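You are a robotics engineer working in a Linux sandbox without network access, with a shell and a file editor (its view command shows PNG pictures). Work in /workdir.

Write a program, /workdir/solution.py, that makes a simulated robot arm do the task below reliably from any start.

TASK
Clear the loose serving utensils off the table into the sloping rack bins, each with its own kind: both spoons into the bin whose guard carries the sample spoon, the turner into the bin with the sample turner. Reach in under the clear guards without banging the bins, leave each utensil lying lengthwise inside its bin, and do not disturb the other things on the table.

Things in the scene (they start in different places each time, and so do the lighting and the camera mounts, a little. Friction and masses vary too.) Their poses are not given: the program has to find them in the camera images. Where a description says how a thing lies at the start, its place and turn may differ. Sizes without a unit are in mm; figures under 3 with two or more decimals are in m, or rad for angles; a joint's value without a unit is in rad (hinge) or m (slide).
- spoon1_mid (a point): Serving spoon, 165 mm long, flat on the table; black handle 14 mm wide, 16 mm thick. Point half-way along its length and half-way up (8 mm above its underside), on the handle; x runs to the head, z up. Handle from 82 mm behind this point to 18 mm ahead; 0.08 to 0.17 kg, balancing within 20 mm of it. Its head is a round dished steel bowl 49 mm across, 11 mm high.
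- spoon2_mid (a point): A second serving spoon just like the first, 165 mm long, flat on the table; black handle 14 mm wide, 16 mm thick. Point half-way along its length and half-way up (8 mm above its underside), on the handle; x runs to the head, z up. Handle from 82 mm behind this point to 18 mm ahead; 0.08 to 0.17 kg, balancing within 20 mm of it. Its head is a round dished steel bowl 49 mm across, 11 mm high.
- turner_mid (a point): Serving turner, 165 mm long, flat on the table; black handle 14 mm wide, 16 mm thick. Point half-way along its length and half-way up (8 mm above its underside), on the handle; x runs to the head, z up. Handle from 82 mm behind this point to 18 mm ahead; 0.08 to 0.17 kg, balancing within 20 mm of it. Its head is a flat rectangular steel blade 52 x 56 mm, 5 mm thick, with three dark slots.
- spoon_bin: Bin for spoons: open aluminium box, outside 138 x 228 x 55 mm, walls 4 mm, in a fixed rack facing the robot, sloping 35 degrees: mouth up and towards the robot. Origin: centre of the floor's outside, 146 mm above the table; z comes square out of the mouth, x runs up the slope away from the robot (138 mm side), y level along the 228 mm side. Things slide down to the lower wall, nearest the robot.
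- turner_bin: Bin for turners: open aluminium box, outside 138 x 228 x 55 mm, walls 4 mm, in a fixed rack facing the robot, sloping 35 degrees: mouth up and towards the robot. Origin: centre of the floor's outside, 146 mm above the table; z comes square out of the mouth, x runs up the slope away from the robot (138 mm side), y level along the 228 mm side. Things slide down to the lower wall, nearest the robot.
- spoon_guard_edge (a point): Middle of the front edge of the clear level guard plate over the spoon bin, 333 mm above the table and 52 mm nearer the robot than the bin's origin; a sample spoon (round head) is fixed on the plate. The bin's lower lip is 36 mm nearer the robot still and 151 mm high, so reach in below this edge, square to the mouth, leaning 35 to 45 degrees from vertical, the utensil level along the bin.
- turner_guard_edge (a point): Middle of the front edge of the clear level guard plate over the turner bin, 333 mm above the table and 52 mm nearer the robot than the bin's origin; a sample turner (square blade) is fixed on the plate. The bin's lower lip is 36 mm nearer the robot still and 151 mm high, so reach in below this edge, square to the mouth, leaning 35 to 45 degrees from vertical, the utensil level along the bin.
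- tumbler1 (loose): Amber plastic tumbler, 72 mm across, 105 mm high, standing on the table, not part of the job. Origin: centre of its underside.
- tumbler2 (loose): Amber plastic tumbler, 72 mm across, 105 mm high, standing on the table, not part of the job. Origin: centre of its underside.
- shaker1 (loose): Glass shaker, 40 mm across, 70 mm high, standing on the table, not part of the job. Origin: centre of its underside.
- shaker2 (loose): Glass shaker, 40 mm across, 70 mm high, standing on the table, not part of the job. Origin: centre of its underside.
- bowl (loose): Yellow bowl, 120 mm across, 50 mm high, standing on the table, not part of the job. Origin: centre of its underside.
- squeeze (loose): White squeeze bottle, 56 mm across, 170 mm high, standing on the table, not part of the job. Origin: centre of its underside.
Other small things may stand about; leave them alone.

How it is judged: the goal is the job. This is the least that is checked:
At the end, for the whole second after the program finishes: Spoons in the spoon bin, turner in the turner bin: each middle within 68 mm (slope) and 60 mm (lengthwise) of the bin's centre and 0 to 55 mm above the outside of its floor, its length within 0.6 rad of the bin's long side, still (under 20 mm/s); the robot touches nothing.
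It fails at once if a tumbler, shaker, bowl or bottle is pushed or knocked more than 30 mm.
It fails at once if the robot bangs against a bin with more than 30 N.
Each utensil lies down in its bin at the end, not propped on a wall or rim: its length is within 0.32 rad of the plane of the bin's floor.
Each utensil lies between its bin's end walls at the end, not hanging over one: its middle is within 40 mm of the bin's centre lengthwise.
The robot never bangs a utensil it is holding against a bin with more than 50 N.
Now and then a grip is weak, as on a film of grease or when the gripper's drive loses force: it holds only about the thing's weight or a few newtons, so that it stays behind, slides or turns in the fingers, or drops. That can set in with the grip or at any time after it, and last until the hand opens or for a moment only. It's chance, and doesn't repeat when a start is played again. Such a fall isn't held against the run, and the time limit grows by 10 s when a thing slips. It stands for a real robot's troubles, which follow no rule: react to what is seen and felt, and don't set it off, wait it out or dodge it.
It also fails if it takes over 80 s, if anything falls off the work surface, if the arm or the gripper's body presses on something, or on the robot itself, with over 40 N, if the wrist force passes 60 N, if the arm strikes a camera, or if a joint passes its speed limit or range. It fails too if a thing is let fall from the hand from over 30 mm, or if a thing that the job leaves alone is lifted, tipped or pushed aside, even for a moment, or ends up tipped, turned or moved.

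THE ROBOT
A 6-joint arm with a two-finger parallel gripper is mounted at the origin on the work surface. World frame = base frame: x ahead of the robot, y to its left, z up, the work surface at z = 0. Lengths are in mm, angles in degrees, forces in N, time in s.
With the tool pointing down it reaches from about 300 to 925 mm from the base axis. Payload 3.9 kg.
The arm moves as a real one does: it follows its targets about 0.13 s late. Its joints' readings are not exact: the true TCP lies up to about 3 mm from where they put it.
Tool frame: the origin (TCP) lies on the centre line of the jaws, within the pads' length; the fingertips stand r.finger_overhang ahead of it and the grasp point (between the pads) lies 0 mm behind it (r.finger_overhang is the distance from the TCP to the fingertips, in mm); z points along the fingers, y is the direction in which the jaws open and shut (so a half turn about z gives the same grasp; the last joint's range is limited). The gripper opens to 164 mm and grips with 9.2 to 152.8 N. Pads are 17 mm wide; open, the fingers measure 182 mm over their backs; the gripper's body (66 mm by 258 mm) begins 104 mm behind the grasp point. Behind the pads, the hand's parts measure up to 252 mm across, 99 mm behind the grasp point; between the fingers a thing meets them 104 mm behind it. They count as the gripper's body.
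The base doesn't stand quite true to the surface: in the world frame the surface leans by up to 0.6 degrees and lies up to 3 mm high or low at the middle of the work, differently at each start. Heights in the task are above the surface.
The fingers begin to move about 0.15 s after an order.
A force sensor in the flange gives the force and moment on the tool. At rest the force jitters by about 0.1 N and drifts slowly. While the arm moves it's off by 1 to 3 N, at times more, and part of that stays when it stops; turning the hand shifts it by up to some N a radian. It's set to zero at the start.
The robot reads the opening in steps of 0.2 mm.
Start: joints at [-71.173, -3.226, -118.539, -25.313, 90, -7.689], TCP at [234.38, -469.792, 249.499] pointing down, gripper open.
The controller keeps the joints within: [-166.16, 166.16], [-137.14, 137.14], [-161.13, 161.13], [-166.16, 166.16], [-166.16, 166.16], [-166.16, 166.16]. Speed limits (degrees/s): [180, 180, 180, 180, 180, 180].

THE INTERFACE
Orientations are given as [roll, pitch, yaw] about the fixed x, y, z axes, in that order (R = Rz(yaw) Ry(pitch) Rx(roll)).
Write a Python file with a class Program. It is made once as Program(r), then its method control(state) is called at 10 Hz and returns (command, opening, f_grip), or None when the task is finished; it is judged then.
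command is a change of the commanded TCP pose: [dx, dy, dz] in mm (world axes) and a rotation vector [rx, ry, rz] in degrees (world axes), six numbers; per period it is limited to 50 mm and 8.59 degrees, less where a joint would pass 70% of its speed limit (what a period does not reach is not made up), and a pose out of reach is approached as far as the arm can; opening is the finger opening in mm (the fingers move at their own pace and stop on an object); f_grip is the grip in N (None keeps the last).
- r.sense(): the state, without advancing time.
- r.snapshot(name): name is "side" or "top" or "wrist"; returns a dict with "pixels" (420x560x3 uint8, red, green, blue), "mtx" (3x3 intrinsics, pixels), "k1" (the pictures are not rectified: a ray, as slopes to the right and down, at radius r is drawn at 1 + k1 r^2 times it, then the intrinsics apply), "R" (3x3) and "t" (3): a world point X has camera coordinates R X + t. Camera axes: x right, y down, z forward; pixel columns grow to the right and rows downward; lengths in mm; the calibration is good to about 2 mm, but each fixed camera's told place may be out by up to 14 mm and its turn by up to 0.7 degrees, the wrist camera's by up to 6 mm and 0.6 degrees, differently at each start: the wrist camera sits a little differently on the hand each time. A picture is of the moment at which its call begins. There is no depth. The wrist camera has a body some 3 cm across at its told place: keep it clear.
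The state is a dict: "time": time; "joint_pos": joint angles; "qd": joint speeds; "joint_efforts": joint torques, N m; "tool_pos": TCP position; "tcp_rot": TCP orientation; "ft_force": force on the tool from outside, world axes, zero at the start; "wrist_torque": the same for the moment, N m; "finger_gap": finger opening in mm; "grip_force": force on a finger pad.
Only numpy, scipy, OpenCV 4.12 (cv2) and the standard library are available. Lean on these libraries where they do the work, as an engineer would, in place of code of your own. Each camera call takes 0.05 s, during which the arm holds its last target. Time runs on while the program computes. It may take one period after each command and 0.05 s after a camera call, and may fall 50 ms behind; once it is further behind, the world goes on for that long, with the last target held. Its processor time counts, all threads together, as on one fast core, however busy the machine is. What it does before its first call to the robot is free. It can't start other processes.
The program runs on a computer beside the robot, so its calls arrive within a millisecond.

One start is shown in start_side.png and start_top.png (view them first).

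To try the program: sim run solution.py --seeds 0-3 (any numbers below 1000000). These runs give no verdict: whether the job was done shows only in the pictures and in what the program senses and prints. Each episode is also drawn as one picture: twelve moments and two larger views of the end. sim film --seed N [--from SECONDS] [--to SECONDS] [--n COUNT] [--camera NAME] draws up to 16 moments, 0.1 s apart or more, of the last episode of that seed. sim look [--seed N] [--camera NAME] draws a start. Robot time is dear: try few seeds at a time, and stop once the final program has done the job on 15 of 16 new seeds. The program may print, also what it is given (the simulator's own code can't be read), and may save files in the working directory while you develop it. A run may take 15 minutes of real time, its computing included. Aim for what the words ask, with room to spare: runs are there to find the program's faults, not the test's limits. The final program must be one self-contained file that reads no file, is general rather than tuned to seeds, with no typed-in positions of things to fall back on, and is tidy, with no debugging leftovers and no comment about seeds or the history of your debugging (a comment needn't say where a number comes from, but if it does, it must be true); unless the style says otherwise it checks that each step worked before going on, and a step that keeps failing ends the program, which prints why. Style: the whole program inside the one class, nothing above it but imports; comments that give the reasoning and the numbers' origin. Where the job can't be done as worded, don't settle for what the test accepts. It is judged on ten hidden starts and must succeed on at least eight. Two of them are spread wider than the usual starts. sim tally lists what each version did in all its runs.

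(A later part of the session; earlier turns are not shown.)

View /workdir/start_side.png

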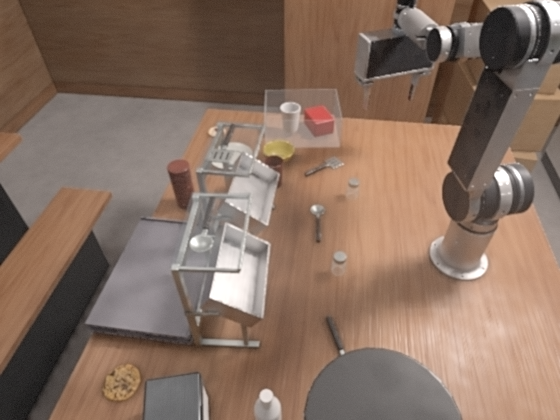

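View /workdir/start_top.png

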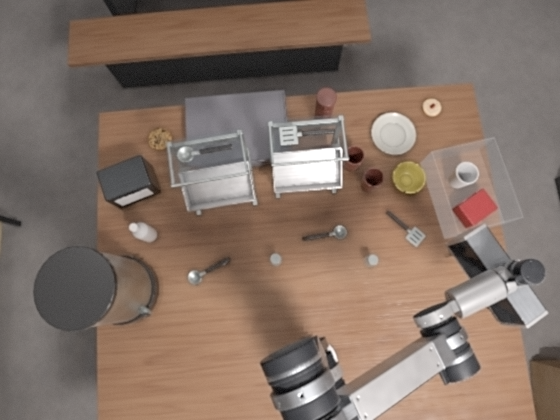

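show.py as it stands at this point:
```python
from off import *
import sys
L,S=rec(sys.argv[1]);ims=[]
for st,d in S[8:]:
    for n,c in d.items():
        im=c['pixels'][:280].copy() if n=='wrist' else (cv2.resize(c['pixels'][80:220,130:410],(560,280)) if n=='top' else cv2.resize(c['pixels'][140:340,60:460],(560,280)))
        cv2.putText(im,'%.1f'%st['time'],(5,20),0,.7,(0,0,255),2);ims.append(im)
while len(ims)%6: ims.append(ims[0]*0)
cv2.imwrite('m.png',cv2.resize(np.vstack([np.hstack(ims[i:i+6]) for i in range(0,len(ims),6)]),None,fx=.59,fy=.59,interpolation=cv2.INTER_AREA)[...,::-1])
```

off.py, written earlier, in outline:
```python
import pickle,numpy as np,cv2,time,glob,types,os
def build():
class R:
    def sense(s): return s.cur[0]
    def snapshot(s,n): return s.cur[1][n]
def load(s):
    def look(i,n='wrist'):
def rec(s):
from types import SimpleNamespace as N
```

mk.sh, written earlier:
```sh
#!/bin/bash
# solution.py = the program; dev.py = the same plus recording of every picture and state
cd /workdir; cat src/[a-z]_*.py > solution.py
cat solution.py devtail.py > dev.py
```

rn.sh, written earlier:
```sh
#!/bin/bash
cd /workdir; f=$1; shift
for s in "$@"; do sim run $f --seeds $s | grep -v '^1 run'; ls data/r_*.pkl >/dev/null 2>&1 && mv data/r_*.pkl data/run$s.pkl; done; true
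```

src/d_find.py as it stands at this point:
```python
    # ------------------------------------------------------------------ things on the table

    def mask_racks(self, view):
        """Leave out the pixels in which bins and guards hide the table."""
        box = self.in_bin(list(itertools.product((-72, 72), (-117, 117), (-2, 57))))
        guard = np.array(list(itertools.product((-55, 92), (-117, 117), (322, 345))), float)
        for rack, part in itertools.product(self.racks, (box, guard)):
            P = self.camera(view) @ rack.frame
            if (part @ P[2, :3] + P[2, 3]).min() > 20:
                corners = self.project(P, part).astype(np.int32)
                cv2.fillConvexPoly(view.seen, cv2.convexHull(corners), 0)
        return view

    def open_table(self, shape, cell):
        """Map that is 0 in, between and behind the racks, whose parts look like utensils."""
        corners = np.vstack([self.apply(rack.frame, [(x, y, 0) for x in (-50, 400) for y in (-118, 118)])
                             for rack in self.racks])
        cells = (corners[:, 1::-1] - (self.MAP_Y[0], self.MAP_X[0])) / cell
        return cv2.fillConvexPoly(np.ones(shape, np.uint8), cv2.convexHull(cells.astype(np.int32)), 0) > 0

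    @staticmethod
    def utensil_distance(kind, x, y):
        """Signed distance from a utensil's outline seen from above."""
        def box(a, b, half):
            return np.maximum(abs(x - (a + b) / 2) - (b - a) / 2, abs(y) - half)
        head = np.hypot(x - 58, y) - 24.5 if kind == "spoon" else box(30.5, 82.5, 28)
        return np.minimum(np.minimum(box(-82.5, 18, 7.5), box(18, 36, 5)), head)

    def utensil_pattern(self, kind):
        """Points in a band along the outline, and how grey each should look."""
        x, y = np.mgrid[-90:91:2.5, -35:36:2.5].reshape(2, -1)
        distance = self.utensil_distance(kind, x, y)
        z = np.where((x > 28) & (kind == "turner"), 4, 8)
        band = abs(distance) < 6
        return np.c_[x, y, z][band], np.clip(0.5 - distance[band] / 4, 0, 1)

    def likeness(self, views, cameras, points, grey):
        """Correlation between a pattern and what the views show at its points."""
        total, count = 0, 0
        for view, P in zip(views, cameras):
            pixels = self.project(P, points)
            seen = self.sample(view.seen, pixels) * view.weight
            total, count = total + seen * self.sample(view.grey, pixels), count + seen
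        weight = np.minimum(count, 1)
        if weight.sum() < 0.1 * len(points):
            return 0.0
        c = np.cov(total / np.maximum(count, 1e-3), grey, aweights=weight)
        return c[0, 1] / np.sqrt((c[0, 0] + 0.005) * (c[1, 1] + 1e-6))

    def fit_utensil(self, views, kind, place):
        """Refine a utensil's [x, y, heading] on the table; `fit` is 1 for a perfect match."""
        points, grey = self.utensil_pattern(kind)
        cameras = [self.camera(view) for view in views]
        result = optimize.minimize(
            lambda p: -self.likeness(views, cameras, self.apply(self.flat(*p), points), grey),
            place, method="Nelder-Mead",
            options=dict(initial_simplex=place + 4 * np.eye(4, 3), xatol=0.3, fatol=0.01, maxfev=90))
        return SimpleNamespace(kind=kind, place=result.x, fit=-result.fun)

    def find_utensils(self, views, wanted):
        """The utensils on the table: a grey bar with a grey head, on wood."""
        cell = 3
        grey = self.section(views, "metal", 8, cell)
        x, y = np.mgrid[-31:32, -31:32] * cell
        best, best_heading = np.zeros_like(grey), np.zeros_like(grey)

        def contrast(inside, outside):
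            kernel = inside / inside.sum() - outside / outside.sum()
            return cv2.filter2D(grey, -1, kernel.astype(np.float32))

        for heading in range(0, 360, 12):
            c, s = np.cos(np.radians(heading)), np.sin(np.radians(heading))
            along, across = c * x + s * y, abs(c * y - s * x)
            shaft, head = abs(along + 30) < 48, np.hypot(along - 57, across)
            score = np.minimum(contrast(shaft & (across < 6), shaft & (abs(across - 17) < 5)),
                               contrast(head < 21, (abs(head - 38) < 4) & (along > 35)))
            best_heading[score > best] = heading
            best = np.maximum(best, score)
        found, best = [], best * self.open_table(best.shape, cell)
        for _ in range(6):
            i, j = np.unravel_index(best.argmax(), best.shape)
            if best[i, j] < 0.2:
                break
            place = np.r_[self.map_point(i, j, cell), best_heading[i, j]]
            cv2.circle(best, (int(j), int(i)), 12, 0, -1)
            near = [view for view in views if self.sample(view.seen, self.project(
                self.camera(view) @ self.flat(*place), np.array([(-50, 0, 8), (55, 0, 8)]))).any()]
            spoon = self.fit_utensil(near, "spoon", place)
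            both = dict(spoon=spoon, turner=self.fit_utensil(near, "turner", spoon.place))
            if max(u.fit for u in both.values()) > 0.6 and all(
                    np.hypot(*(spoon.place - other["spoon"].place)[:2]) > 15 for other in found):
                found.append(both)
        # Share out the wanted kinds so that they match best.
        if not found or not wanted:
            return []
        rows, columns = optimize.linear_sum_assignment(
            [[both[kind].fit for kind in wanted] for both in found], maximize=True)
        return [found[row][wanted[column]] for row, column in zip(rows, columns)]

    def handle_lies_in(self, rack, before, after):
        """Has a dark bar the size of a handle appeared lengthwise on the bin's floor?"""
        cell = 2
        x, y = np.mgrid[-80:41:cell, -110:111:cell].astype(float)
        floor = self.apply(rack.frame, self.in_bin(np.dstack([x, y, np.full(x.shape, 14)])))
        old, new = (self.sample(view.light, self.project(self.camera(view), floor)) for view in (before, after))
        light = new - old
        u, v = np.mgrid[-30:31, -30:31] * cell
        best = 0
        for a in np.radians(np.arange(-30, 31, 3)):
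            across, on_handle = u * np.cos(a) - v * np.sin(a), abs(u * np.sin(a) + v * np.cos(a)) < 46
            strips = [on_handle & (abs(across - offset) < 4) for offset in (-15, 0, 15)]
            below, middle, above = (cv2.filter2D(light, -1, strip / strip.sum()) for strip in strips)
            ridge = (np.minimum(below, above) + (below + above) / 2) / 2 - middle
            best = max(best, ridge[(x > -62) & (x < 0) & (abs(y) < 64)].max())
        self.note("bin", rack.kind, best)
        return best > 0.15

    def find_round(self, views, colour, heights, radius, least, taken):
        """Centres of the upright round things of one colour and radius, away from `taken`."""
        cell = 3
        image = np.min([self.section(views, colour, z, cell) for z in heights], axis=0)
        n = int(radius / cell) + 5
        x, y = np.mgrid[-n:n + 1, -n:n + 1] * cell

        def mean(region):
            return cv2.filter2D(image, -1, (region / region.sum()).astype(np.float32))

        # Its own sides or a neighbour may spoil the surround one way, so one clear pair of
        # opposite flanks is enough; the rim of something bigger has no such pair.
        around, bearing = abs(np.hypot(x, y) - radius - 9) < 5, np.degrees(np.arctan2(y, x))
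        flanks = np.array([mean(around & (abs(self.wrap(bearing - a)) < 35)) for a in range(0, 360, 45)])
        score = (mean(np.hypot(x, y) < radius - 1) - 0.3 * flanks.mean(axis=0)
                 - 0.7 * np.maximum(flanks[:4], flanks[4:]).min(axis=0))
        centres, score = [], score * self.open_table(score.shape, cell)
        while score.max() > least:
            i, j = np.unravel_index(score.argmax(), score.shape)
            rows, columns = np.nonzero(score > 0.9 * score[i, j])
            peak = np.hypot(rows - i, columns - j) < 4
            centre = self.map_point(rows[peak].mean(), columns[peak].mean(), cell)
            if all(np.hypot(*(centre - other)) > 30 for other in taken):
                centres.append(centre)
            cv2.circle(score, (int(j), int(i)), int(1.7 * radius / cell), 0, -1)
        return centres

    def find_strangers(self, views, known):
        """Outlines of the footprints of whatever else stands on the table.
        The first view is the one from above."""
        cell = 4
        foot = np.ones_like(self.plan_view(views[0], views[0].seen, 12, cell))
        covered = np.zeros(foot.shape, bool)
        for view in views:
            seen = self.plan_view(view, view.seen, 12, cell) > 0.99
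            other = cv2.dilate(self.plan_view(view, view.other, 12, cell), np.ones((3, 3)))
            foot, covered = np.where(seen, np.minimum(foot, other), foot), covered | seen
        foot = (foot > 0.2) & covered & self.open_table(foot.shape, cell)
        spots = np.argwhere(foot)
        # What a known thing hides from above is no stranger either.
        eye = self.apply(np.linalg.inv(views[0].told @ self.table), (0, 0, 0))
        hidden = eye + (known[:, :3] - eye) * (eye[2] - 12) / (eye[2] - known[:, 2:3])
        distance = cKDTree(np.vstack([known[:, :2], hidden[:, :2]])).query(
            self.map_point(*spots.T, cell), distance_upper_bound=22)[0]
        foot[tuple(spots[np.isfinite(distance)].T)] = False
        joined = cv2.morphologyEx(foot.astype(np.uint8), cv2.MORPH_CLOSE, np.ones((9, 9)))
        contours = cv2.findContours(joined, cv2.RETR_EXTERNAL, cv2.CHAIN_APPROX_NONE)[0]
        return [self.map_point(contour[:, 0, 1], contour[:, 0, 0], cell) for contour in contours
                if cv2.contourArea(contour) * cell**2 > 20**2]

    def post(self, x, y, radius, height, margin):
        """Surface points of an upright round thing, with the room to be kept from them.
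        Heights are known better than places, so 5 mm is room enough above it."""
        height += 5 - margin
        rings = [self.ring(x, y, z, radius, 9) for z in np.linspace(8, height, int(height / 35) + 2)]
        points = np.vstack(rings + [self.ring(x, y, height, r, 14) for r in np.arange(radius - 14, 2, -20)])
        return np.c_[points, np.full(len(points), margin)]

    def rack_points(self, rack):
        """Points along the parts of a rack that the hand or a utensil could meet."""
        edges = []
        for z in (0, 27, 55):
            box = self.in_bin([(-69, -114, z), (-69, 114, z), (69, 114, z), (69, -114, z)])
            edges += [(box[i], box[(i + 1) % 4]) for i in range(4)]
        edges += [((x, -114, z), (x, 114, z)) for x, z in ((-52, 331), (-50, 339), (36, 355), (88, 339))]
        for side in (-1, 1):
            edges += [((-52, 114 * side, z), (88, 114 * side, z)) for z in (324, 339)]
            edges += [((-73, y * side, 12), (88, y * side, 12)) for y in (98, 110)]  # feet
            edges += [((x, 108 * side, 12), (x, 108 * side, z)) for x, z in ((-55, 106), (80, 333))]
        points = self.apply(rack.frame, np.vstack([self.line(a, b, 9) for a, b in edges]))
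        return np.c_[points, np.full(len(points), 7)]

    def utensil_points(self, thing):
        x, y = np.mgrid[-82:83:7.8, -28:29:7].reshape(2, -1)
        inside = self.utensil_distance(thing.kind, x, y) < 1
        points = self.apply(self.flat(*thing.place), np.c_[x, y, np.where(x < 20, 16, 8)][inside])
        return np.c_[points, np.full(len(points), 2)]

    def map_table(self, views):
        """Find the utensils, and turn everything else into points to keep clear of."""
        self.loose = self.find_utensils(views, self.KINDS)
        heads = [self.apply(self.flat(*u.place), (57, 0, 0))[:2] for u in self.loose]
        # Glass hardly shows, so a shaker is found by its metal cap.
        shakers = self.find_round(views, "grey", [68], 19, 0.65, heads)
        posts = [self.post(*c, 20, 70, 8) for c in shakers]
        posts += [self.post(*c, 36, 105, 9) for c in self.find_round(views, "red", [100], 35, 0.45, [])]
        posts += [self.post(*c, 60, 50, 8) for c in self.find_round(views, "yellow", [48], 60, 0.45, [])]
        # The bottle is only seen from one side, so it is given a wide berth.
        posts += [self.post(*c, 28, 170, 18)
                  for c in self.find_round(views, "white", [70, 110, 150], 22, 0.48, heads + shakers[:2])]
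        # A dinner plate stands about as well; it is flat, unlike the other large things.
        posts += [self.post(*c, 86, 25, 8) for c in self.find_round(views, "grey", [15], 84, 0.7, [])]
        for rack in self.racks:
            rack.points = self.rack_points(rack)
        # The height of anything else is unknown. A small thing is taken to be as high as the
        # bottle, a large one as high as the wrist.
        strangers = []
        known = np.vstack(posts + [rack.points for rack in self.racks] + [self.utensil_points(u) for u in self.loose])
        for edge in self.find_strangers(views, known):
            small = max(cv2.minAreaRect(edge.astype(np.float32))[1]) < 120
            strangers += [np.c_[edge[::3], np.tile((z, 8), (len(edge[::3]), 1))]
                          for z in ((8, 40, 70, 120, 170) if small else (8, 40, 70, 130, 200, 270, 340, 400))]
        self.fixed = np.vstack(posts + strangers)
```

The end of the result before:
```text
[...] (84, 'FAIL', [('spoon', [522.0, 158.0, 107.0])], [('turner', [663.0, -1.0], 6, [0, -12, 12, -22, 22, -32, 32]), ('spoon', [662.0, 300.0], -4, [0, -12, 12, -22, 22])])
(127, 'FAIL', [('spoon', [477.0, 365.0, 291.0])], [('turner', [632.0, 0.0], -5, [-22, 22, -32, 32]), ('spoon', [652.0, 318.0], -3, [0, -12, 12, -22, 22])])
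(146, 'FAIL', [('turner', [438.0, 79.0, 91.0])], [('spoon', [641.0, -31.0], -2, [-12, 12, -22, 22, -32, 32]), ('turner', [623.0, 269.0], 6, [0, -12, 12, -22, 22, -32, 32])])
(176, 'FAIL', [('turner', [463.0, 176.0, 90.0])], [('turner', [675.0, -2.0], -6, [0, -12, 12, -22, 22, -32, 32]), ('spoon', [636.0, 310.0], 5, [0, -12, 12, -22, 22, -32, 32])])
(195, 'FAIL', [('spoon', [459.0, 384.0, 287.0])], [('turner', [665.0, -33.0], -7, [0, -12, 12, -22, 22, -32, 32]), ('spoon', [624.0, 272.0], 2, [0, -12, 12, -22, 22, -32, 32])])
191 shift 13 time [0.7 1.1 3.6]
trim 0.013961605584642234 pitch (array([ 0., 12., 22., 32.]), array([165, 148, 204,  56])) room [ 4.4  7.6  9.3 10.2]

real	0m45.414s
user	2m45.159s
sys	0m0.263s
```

```bash
cd /workdir && ./mk.sh && ./rn.sh dev.py 0 10; ls -t pics | head
```

```text
seed 0: ran (50.98 s, 2.52 s of it while the program computed)
  peaks (forces smoothed over 0.04 s; joint_speed as a share of its limit): {'wrist_N': 6.25, 'joint_speed': 0.59}
  printed:
    8.6 look spoon [ 1.81 -0.74  0.28] 0.903292293987683 [2, 15, 0, -22, 31, 3]
    10.2 grip 13.453999999999999 2 -2 0.9521775533336164
    10.2 way 1 56.5
    11.7 seat (0, 0) 0.9567010592241582 0.9567010592241582 13.453999999999999 57.764887363846356
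    13.8 rack [ 0.76 -1.08 -0.06 -0.15] [61]
    15.7 in True 13.671 29.821156561374664 [0. 0. 0.]
    16.6 open [-0.33  0.08  0.93]
    21.0 look spoon [1.26 1.16 0.44] 0.904614961558994 [-6, -45, 0, 32, 51, 5]
    22.7 grip 13.453999999999999 -12 2 0.9544922203408718
    22.7 way 1 58
    25.0 seat (0, 0) 0.9697974599546728 0.9697974599546728 13.453999999999999 59.79788034114137
    27.0 rack [-0.23  0.69  0.21  0.04] [56]
    28.9 in True 13.671 29.81648951768875 [0. 0. 0.]
    29.8 open [1.33 0.29 2.94]
    34.5 look turner [-0.18 -0.93  0.53] 0.9097033502560958 [2, 0, 0, 0, 22, 4]
    36.1 grip 13.453999999999999 0 0 0.9575403539929995
    36.1 way 1 58
    39.4 seat (0, 0) 0.9513895325752161 0.9513895325752161 13.453999999999999 59.97325837612152
    41.3 rack [ 1.32  1.34  0.21 -0.01] [60]
    43.1 in True 13.671 29.97286319732666 [0. 0. 0.]
    44.0 open [-0.71 -0.01  1.12]
    47.8 bin turner 0.5888722
    49.2 bin spoon 0.49728352
    All three utensils are in their bins.
seed 0 drawn, picture: /workdir/pics/film_20_0.png
seed 10: ran (51.65 s, 2.05 s of it while the program computed)
  peaks (forces smoothed over 0.04 s; joint_speed as a share of its limit): {'wrist_N': 4.13, 'joint_speed': 0.59}
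  printed:
    9.0 look turner [ 1.84 -0.07 -0.27] 0.9462683742626131 [2, 0, 0, 0, 28, 1]
    10.5 grip 13.453999999999999 0 1 0.9563419854960288
    10.5 way -1 58
    13.1 seat (-6, 0) 0.9076338972481036 0.9076338972481036 13.453999999999999 59.99082148075104
    15.1 rack [ 0.96 -0.25  0.06 -0.06] [67]
    16.9 in True 13.671 29.992665946483612 [0. 0. 0.]
    17.8 open [-0.25  0.01  0.67]
    21.8 look spoon [2.45 1.08 0.12] 0.9265273911520494 [-12, -15, 0, -22, 31, 2]
    23.5 grip 13.453999999999999 2 4 0.9187625221099651
    24.6 grip 13.453999999999999 0 0 0.9130416203409695
    24.6 way -1 58
    26.8 seat (0, 0) 0.7535194844714357 0.7535194844714357 13.453999999999999 59.37742434046186
    28.9 rack [ 0.83 -0.43  0.07  0.06] [68]
    30.8 in True 13.671 29.944297671318054 [0. 0. 0.]
    31.7 open [-0.58  0.03  1.32]
    35.9 look spoon [0.45 2.6  0.64] 0.949965216972127 [-34, 60, 180, 22, 77, 6]
    37.9 grip 13.453999999999999 -8 1 0.9318530915204895
    37.9 way -1 55
    39.8 seat (-6, 0) 0.854181320963224 0.854181320963224 13.453999999999999 59.503611541281316
    41.8 rack [-0.51 -0.75 -0.07 -0.02] [59]
    43.6 in True 13.671 29.58083469696362 [0. 0. 0.]
    44.5 open [-0.43  0.13  1.03]
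    48.5 bin spoon 0.45785534
    49.8 bin turner 0.4586963
    All three utensils are in their bins.
seed 10 drawn, picture: /workdir/pics/film_21_10.png
film_21_10.png
film_20_0.png
part_3_0.png
film_19_23.png
film_18_10.png
film_17_0.png
film_16_1.png
film_15_1.png
film_14_1.png
part_2_1.png
```

View /workdir/pics/film_20_0.png

```bash
cd /workdir && python3 show.py 10
```

View /workdir/m.png

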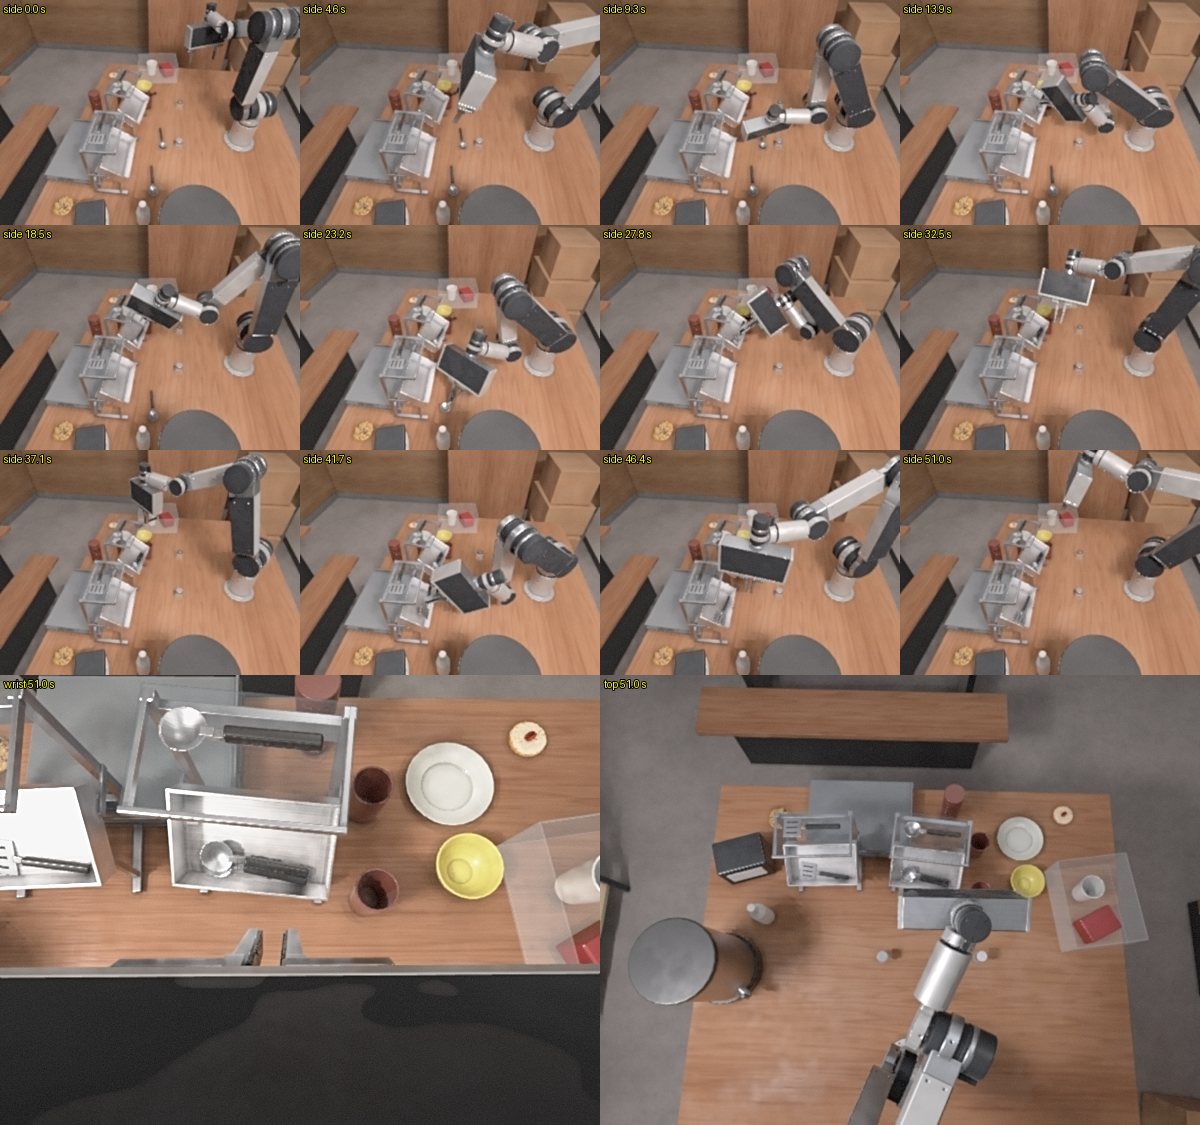

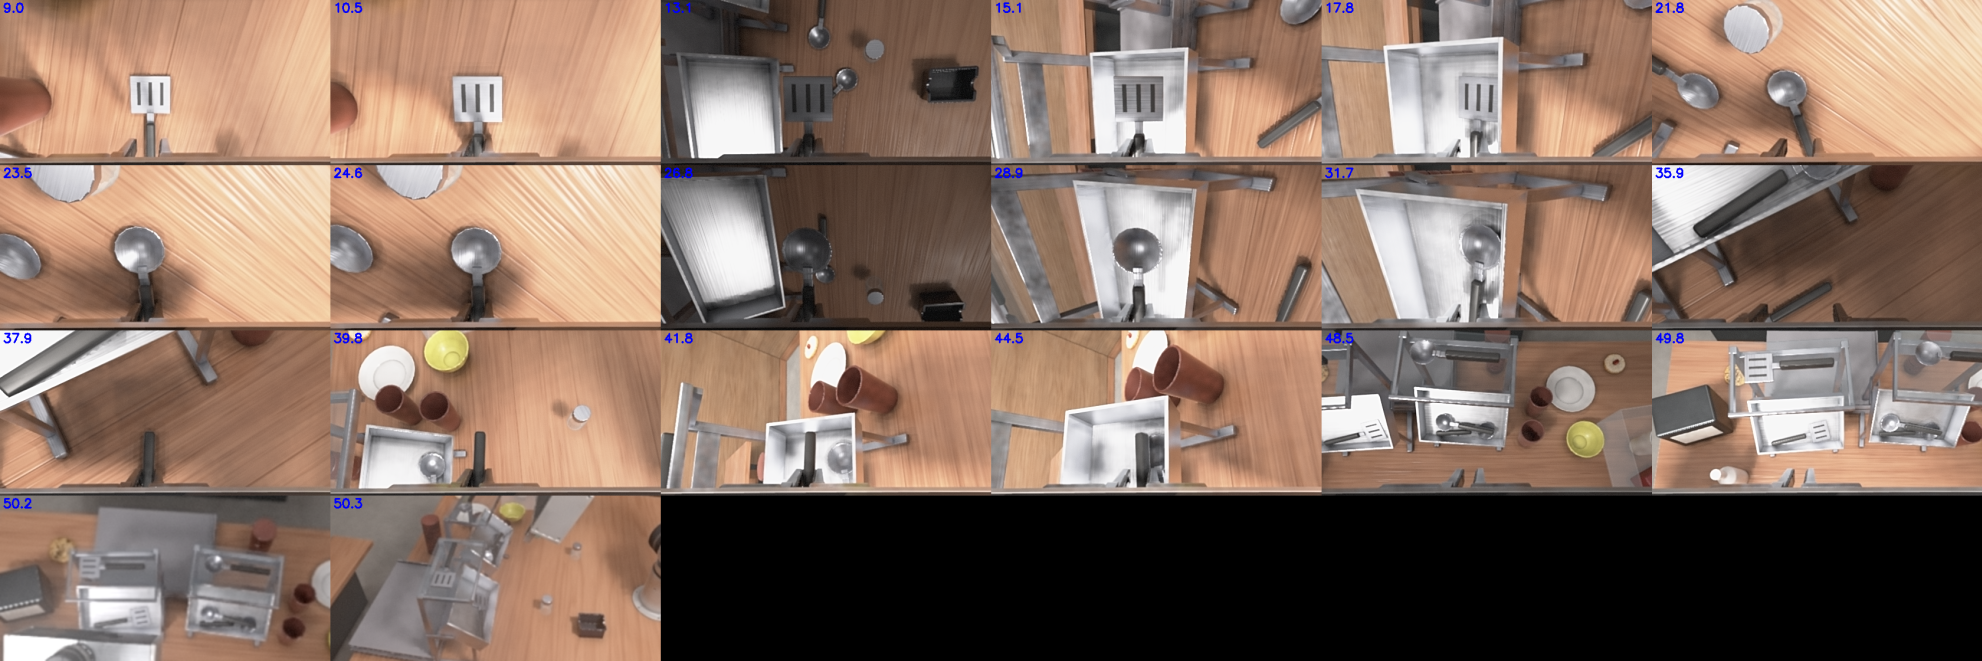

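```bash
cd /workdir && sim tally | tail -30; ./rn.sh dev.py 101 102 103
```

```text
version 1, probe0.py: 1 runs, on seeds 0; peak wrist force 0 N, highest fall 0 mm, largest shift of a thing to be left alone 0 mm
version 2, probe1.py: 1 runs, on seeds 0; peak wrist force 2 N, highest fall 0 mm, largest shift of a thing to be left alone 0 mm
version 3, probe2.py: 8 runs, on seeds 0-1,5,7,10,15,18,23; peak wrist force 3 N, highest fall 0 mm, largest shift of a thing to be left alone 0 mm
version 4, exp1.py: 1 runs, on seeds 7; peak wrist force 65 N, highest fall 0 mm, largest shift of a thing to be left alone 0 mm
version 5, exp1.py: 1 runs, on seeds 7; peak wrist force 52 N, highest fall 0 mm, largest shift of a thing to be left alone 0 mm
version 6, dev.py: 1 runs, on seeds 1; peak wrist force 45 N, highest fall 0 mm, largest shift of a thing to be left alone 0 mm
version 7, exp2.py: 1 runs, on seeds 1; peak wrist force 19 N, highest fall 0 mm, largest shift of a thing to be left alone 0 mm
version 8, exp2.py: 1 runs, on seeds 1; peak wrist force 3 N, highest fall 0 mm, largest shift of a thing to be left alone 0 mm
version 9, dev.py: 1 runs, on seeds 1; peak wrist force 6 N, highest fall 1 mm, largest shift of a thing to be left alone 0 mm
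version 10, dev.py: 3 runs, on seeds 0,10,23; peak wrist force 42 N, highest fall 2 mm, largest shift of a thing to be left alone 0 mm
version 11, dev.py: 2 runs, on seeds 0,10; peak wrist force 6 N, highest fall 2 mm, largest shift of a thing to be left alone 0 mm
The program as it stands hasn't run.
seed 101: ran (49.85 s, 1.8 s of it while the program computed)
  peaks (forces smoothed over 0.04 s; joint_speed as a share of its limit): {'wrist_N': 4.26, 'joint_speed': 0.58}
  printed:
    8.7 look spoon [ 1.49  3.37 -0.42] 0.9391619483745738 [2, 0, 0, 0, 28, 1]
    10.3 grip 13.453999999999999 0 1 0.9558558326637575
    10.3 way -1 58
    12.2 seat (0, 0) 0.9621847192531185 0.9621847192531185 13.453999999999999 59.9709552526474
    14.3 rack [ 1.85  1.58  0.22 -0.07] [64]
    16.0 in True 13.671 29.9729061126709 [0. 0. 0.]
    16.9 open [-0.52 -0.12  0.36]
    21.3 look turner [4.51 1.98 0.98] 0.9096107417357058 [2, 15, 0, -22, 31, 3]
    22.9 grip 13.453999999999999 2 1 0.9269433046242135
    22.9 way -1 58
    25.3 seat (0, 0) 0.8669263162123635 0.8669263162123635 13.453999999999999 59.86494183540344
    27.4 rack [2.05 1.16 0.19 0.08] [56]
    29.3 in True 13.671 29.878435134887695 [0. 0. 0.]
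    30.2 open [-0.31  0.44  1.49]
    34.5 look spoon [1.53 1.83 0.27] 0.9424506563512844 [2, 30, 0, 22, 40, 3]
    36.2 grip 13.453999999999999 -6 0 0.9575986449777705
    36.2 way -1 58
    38.3 seat (0, 0) 0.9176580921556368 0.9176580921556368 13.453999999999999 59.8644657240402
    40.2 rack [-0.44  0.    0.37 -0.09] [64]
    41.9 in True 13.671 29.87281322479248 [0. 0. 0.]
    42.8 open [0.29 0.1  0.99]
    46.7 bin spoon 0.32041544
    48.0 bin turner 0.38603732
    All three utensils are in their bins.
seed 101 drawn, picture: /workdir/pics/film_22_101.png
seed 102: ran (51.22 s, 1.77 s of it while the program computed)
  peaks (forces smoothed over 0.04 s; joint_speed as a share of its limit): {'wrist_N': 5.43, 'joint_speed': 0.61}
  printed:
    9.3 look spoon [-0.57 -4.35  0.38] 0.8526077218513674 [2, 0, 180, -32, 28, 4]
    10.9 grip 13.236999999999998 -2 1 0.8496240741688499
    10.9 way -1 58
    14.5 seat (-6, -2) 0.8530703292809102 0.8530703292809102 13.236999999999998 59.97992519186429
    16.7 rack [ 0.75 -1.09  0.41 -0.1 ] [60]
    18.6 in True 13.671 29.98452454805374 [0. 0. 0.]
    19.5 open [-0.52 -0.4   0.81]
    23.5 look spoon [ 2.25  1.64 -0.87] 0.9344998562596039 [-6, -45, 0, -32, 51, 4]
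    25.2 grip 13.453999999999999 2 3 0.9309024235930079
    25.2 way -1 58
    26.9 seat (0, 0) 0.8626910096513247 0.8626910096513247 13.453999999999999 59.07539745852773
    29.0 rack [-0.04 -0.11  0.29 -0.06] [60]
    30.9 in True 13.671 29.80990380048752 [0. 0. 0.]
    31.8 open [-0.1  -0.14  1.62]
    36.0 look turner [-1.82  1.83 -0.45] 0.902969059715303 [-26, 15, 180, 0, 31, 5]
    37.7 grip 13.453999999999999 0 1 0.9058773846753722
    37.7 way -1 58
    39.4 seat (0, 0) 0.8816427736622989 0.8816427736622989 13.453999999999999 59.85190272331238
    41.5 rack [ 0.75 -0.18  0.33 -0.14] [52]
    43.2 in True 13.671 29.85456794500351 [0. 0. 0.]
    44.1 open [-0.34  0.04  1.4 ]
    48.1 bin turner 0.43244192
    49.4 bin spoon 0.5034934
    All three utensils are in their bins.
seed 102 drawn, picture: /workdir/pics/film_23_102.png
seed 103: ran (52.6 s, 1.7 s of it while the program computed)
  peaks (forces smoothed over 0.04 s; joint_speed as a share of its limit): {'wrist_N': 4.54, 'joint_speed': 0.57}
  printed:
    8.9 look spoon [ 0.61 -1.26 -0.13] 0.8897073739681342 [2, 0, 0, 0, 28, 0]
    10.5 grip 13.453999999999999 0 1 0.9053345852383291
    10.5 way 1 58
    13.3 seat (0, 0) 0.9403355534087253 0.9403355534087253 13.453999999999999 59.984115958213806
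    15.4 rack [-0.51 -0.83 -0.62 -0.1 ] [44]
    17.1 in True 13.671 29.98398631811142 [0. 0. 0.]
    18.0 open [-0.43  0.15  0.43]
    22.4 look turner [ 1.61 -2.15 -0.11] 0.9085560437457731 [-20, -60, 0, 22, 77, 3]
    24.3 grip 13.453999999999999 -8 3 0.9373905298125975
    24.3 way 1 58
    25.9 seat (0, 0) 0.8775691706916007 0.8775691706916007 13.453999999999999 58.965514795906984
    28.0 rack [-0.48 -2.26 -0.11 -0.  ] [49]
    30.0 in True 13.671 29.28181239563181 [0. 0. 0.]
    30.9 open [ 0.09 -0.07  0.87]
    35.5 look spoon [-0.1  -0.26 -0.15] 0.9260692225988606 [-20, -60, 180, 22, 77, 5]
    37.5 grip 13.453999999999999 -4 4 0.9262402400975245
    38.6 grip 13.236999999999998 -4 0 0.9290685678150691
    38.6 way -1 58
    41.0 seat (-6, 0) 0.8637274989739979 0.8637274989739979 13.236999999999998 59.751553904512065
    42.9 rack [ 0.95  0.83 -0.44  0.06] [72]
    44.7 in True 13.671 29.757488071918488 [ 0. -0.  0.]
    45.6 open [-0.14 -0.15  0.45]
    49.4 bin spoon 0.18535301
    50.8 bin turner 0.50438213
    All three utensils are in their bins.
seed 103 drawn, picture: /workdir/pics/film_24_103.png
```

```bash
cd /workdir && sim tally | tail -3; cat > ends.py <<'E'
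import sys,glob,cv2,numpy as np
ims=[]
for s in sys.argv[1:]:
    f=max(glob.glob(f'pics/film_*_{s}.png'),key=lambda f:int(f.split('_')[1]));im=cv2.imread(f)[675:]
    a=np.hstack([im[:290,:520],cv2.resize(im[60:350,640:1160],(520,290))]);cv2.putText(a,s,(5,45),0,.8,(0,0,255),2);ims.append(a)
if len(ims)%2: ims.append(0*ims[0])
cv2.imwrite('m.png',np.vstack([np.hstack(ims[i:i+2]) for i in range(0,len(ims),2)]))
E
python3 ends.py 101 102 103
```

View /workdir/m.png

```text
version 10, dev.py: 3 runs, on seeds 0,10,23; peak wrist force 42 N, highest fall 2 mm, largest shift of a thing to be left alone 0 mm
version 11, dev.py: 5 runs, on seeds 0,10,101-103; peak wrist force 6 N, highest fall 2 mm, largest shift of a thing to be left alone 0 mm
The program as it stands hasn't run.
```

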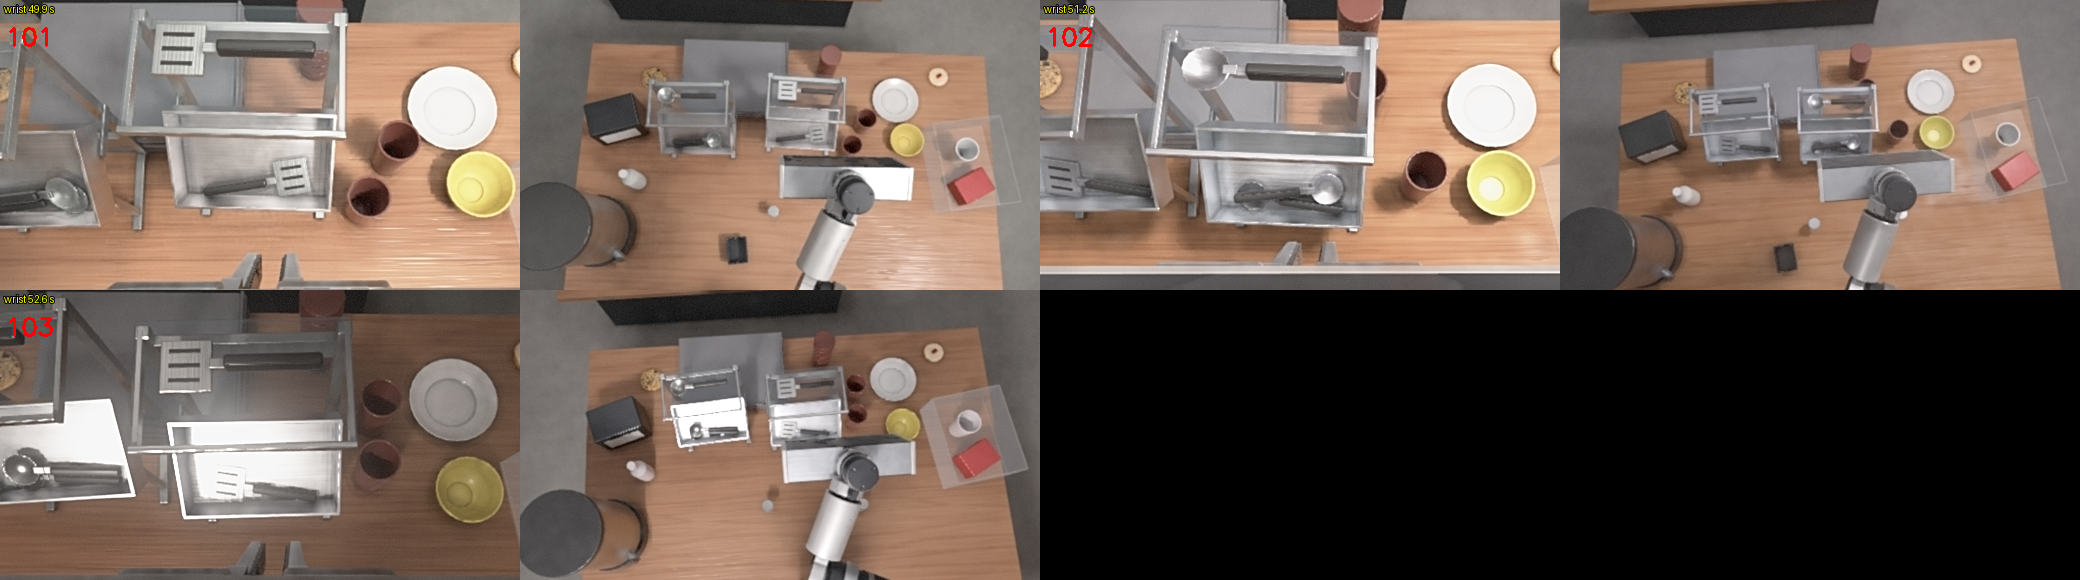

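```bash
cd /workdir && python3 - <<'E'
f='src/d_find.py';s=open(f).read()
s=s.replace('''            strips = [on_handle & (abs(across - offset) < 4) for offset in (-15, 0, 15)]
            below, middle, above = (cv2.filter2D(light, -1, strip / strip.sum()) for strip in strips)
            ridge = (np.minimum(below, above) + (below + above) / 2) / 2 - middle
''','''            strips = [on_handle & (abs(across - offset) < 4) for offset in (-24, -15, 0, 15, 24)]
            means = [cv2.filter2D(light, -1, strip / strip.sum()) for strip in strips]
            # The outer strips serve when two handles lie side by side.
            below, above = np.maximum(*means[:2]), np.maximum(*means[3:])
            ridge = (np.minimum(below, above) + (below + above) / 2) / 2 - means[2]
''')
open(f,'w').write(s)
E
./mk.sh; cat > t20.py <<'E'
from off import *
for s in (0,10,101,102,103):
    L,S=rec(s);T=[x[0]['time'] for x in S if 'wrist' in x[1]]
    p,v=replay(s,T[-1]);p.note=lambda *a:print(s,a,end=' ')
    def lk(t):
        k=[x for x in S if 'wrist' in x[1] and x[0]['time']==t][0];p.r.cur=k;return p.look('wrist')
    for rack,tb in zip(p.racks,(T[2],T[4])):
        b=lk(tb);a=min((lk(t) for t in T[-2:]),key=lambda v:np.linalg.norm(v.tool[:3,3]-b.tool[:3,3]));p.handle_lies_in(rack,b,a)
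    print()
E
python3 t20.py
cat dev.py > sw.py; cat >> sw.py <<'E'
_Dev = Program
class Program(_Dev):
    n = 0; weak = 0
    def holds(s, thing, pitches, points):
        for h in super().holds(thing, pitches, points):
            if s.n > 1 or h.along < -20: yield h
    def control(s, st):
        c = super().control(st)
        if s.held is not None and not hasattr(s.held, 'done') and st['tool_pos'][2] > 110 and s.n < 2:
            s.held.done = 1; s.n += 1; s.weak = 5
        if c is not None and s.weak:
            s.weak -= 1; print('weak', st['finger_gap'], st['grip_force'])
            return c[0], 13.8, 9.2
        return c
E
./rn.sh sw.py 101; python3 show.py 101
```

View /workdir/m.png

```text
0 ('bin', 'spoon', np.float32(0.67827153)) 0 ('bin', 'turner', np.float32(0.6365522)) 
10 ('bin', 'spoon', np.float32(0.7262909)) 10 ('bin', 'turner', np.float32(0.47746944)) 
101 ('bin', 'turner', np.float32(0.43811986)) 101 ('bin', 'spoon', np.float32(0.40068695)) 
102 ('bin', 'spoon', np.float32(0.795089)) 102 ('bin', 'turner', np.float32(0.50465083)) 
103 ('bin', 'turner', np.float32(0.5431048)) 103 ('bin', 'spoon', np.float32(0.24697345)) 
seed 101: ran (50.02 s, 2.07 s of it while the program computed)
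  peaks (forces smoothed over 0.04 s; joint_speed as a share of its limit): {'wrist_N': 4.27, 'joint_speed': 0.58}
  printed:
    8.8 look spoon [ 1.58  3.81 -0.4 ] 0.9426856790615673 [-26, 0, 0, -12, 28, 3]
    10.3 grip 13.453999999999999 0 1 0.9393932878847954
    10.3 way -1 56.5
    weak 13.453999999999999 59.92132008075714
    weak 13.888 9.177340865135193
    weak 13.888 9.176463335752487
    weak 13.888 6.508034393191338
    weak 13.888 6.4154742658138275
    12.3 seat (0, 0) 0.9407056931156002 0.9407056931156002 13.453999999999999 59.97507870197296
    14.2 rack [ 2.16  1.83  0.24 -0.04] [64]
    16.0 in True 13.671 29.980185627937317 [0. 0. 0.]
    16.9 open [-0.31 -0.26  1.42]
    21.4 look turner [4.29 1.88 1.13] 0.9094948769438502 [-26, 15, 0, -22, 31, 5]
    23.0 grip 13.453999999999999 0 1 0.9368430664852991
    23.0 way -1 58
    weak 13.453999999999999 59.93384599685669
    weak 13.888 9.173911213874817
    weak 13.888 9.17057991027832
    weak 13.888 6.599976941943169
    weak 13.888 6.539399027824402
    25.4 seat (0, 0) 0.8988220325627403 0.8988220325627403 13.453999999999999 59.975404143333435
    27.5 rack [ 2.3  -0.    0.33  0.01] [40]
    29.4 in True 13.671 29.97999519109726 [0. 0. 0.]
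    30.3 open [-0.47  0.08  1.09]
    34.6 look spoon [1.76 1.91 0.02] 0.9430123745884744 [2, 30, 0, 22, 40, 3]
    36.3 grip 13.453999999999999 -6 0 0.9571805380185188
    36.3 way -1 58
    38.4 seat (0, 0) 0.9175194961347551 0.9175194961347551 13.453999999999999 59.863288885031125
    40.3 rack [-0.73 -0.28  0.35 -0.09] [63]
    42.0 in True 13.671 29.87278640270233 [0. 0. 0.]
    42.9 open [ 0.15 -0.09  0.63]
    46.8 bin spoon 0.4034603
    48.2 bin turner 0.43628722
    All three utensils are in their bins.
seed 101 drawn, picture: /workdir/pics/film_25_101.png
```

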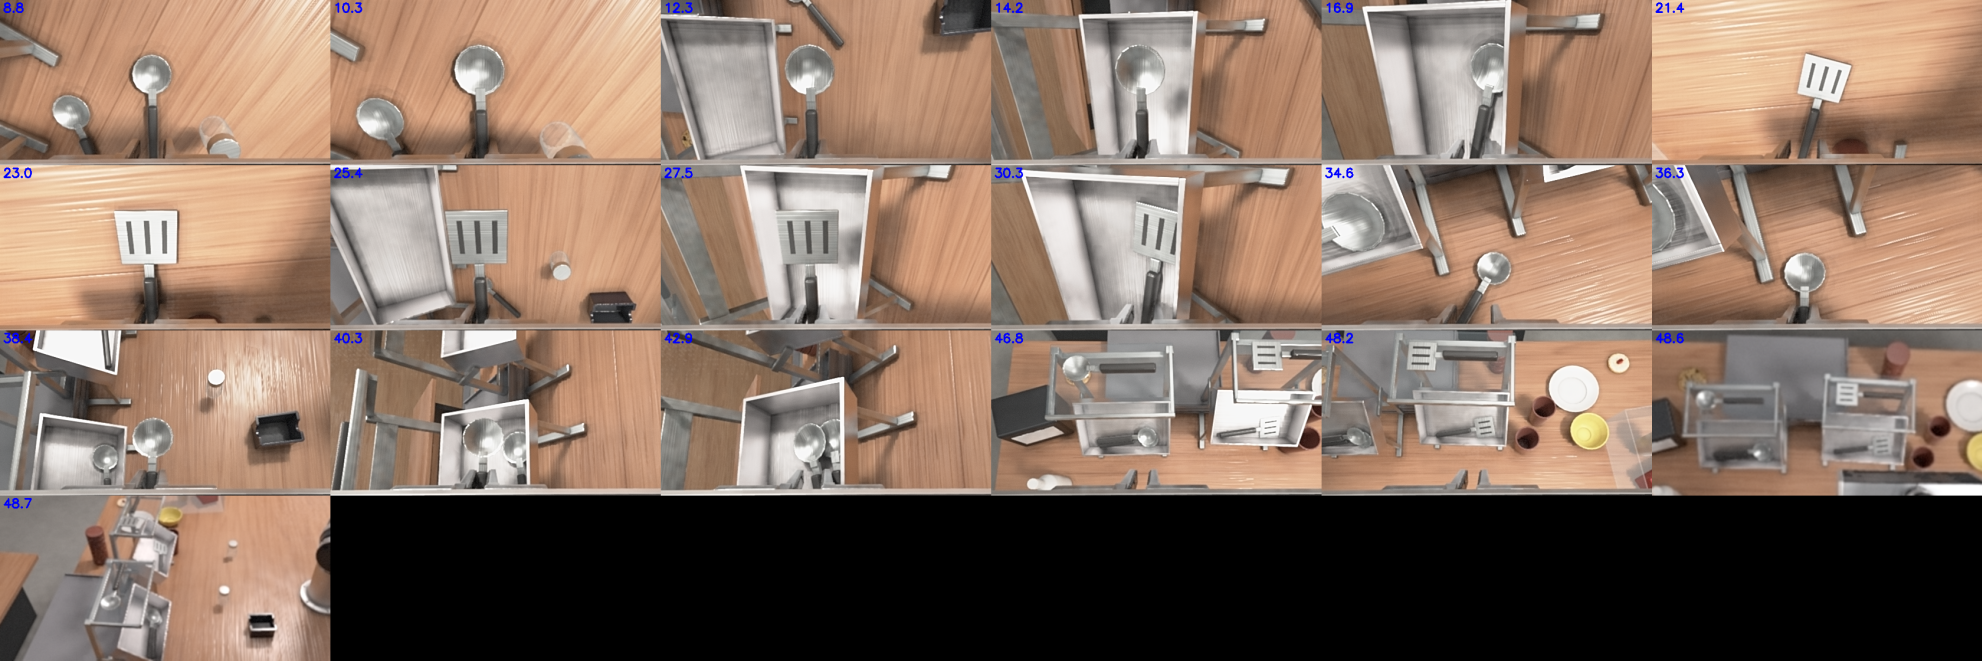

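```bash
cd /workdir && cat dev.py > sw.py; cat >> sw.py <<'E'
_Dev = Program
class Program(_Dev):
    n = 0; weak = 0; o = 13.82
    def holds(s, thing, pitches, points):
        for h in super().holds(thing, pitches, points):
            if s.n > 0 or h.along < -20: yield h
    def still_level(s):
        if s.n == 0:
            s.n = 1
            yield from s.settle()
            s.opening, s.grip = 13.82, 9.2
            yield from s.wait(5)
            for _ in range(20):
                if s.state['grip_force'] < 2.0: break
                s.opening += 0.01 if s.state['grip_force'] < 4.5 else 0.02
                yield from s.wait(3); print(s.opening, s.state['grip_force'], s.state['wrist_torque'])
            yield from s.wait(3)
            s.opening, s.grip = 0, 60
            yield from s.wait(5)
        return (yield from super().still_level())
    def control(s, st):
        c = super().control(st)
        return None if s.stowed else c
E
./rn.sh sw.py 101; python3 show.py 101
```

View /workdir/m.png

```text
seed 101: ran (32.37 s, 1.77 s of it while the program computed)
  peaks (forces smoothed over 0.04 s; joint_speed as a share of its limit): {'wrist_N': 3.67, 'joint_speed': 0.56}
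  printed:
    8.8 look spoon [ 1.62  3.79 -0.51] 0.9423536966085617 [-26, 0, 0, -12, 28, 3]
    10.4 grip 13.453999999999999 0 1 0.9396032869393035
    10.4 way -1 56.5
    13.84 5.144561380147934 [-0.57  0.43  0.05]
    13.86 4.506391659379005 [-0.56  0.41  0.07]
    13.879999999999999 3.8396765291690826 [-0.56  0.43  0.07]
    13.889999999999999 3.5282964259386063 [-0.56  0.43  0.06]
    13.899999999999999 3.208041898906231 [-0.58  0.41  0.06]
    13.909999999999998 2.8489117696881294 [-0.6   0.42  0.05]
    13.919999999999998 2.5511225312948227 [-0.59  0.43  0.07]
    13.929999999999998 2.245747670531273 [-0.61  0.43  0.07]
    13.939999999999998 1.939119603484869 [-0.6   0.42  0.06]
    16.3 seat (90, 4) 0.7703449288390642 0.4610288437123087 13.453999999999999 59.999799728393555
    The spoon has swung about 90 degrees in the fingers; putting it down.
    21.0 look spoon [ 0.08 -1.11 -0.55] 0.9114604044005492 [2, 0, 0, 0, 28, 0]
    22.5 grip 13.453999999999999 0 1 0.9590648715127378
    22.5 way -1 58
    24.0 seat (0, 0) 0.9609178494855378 0.9609178494855378 13.453999999999999 59.97734248638153
    26.0 rack [ 1.85  1.57  0.23 -0.07] [62]
    27.8 in True 13.671 29.978752434253693 [0. 0. 0.]
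    28.7 open [-0.47 -0.23  1.05]
seed 101 drawn, picture: /workdir/pics/film_26_101.png
```

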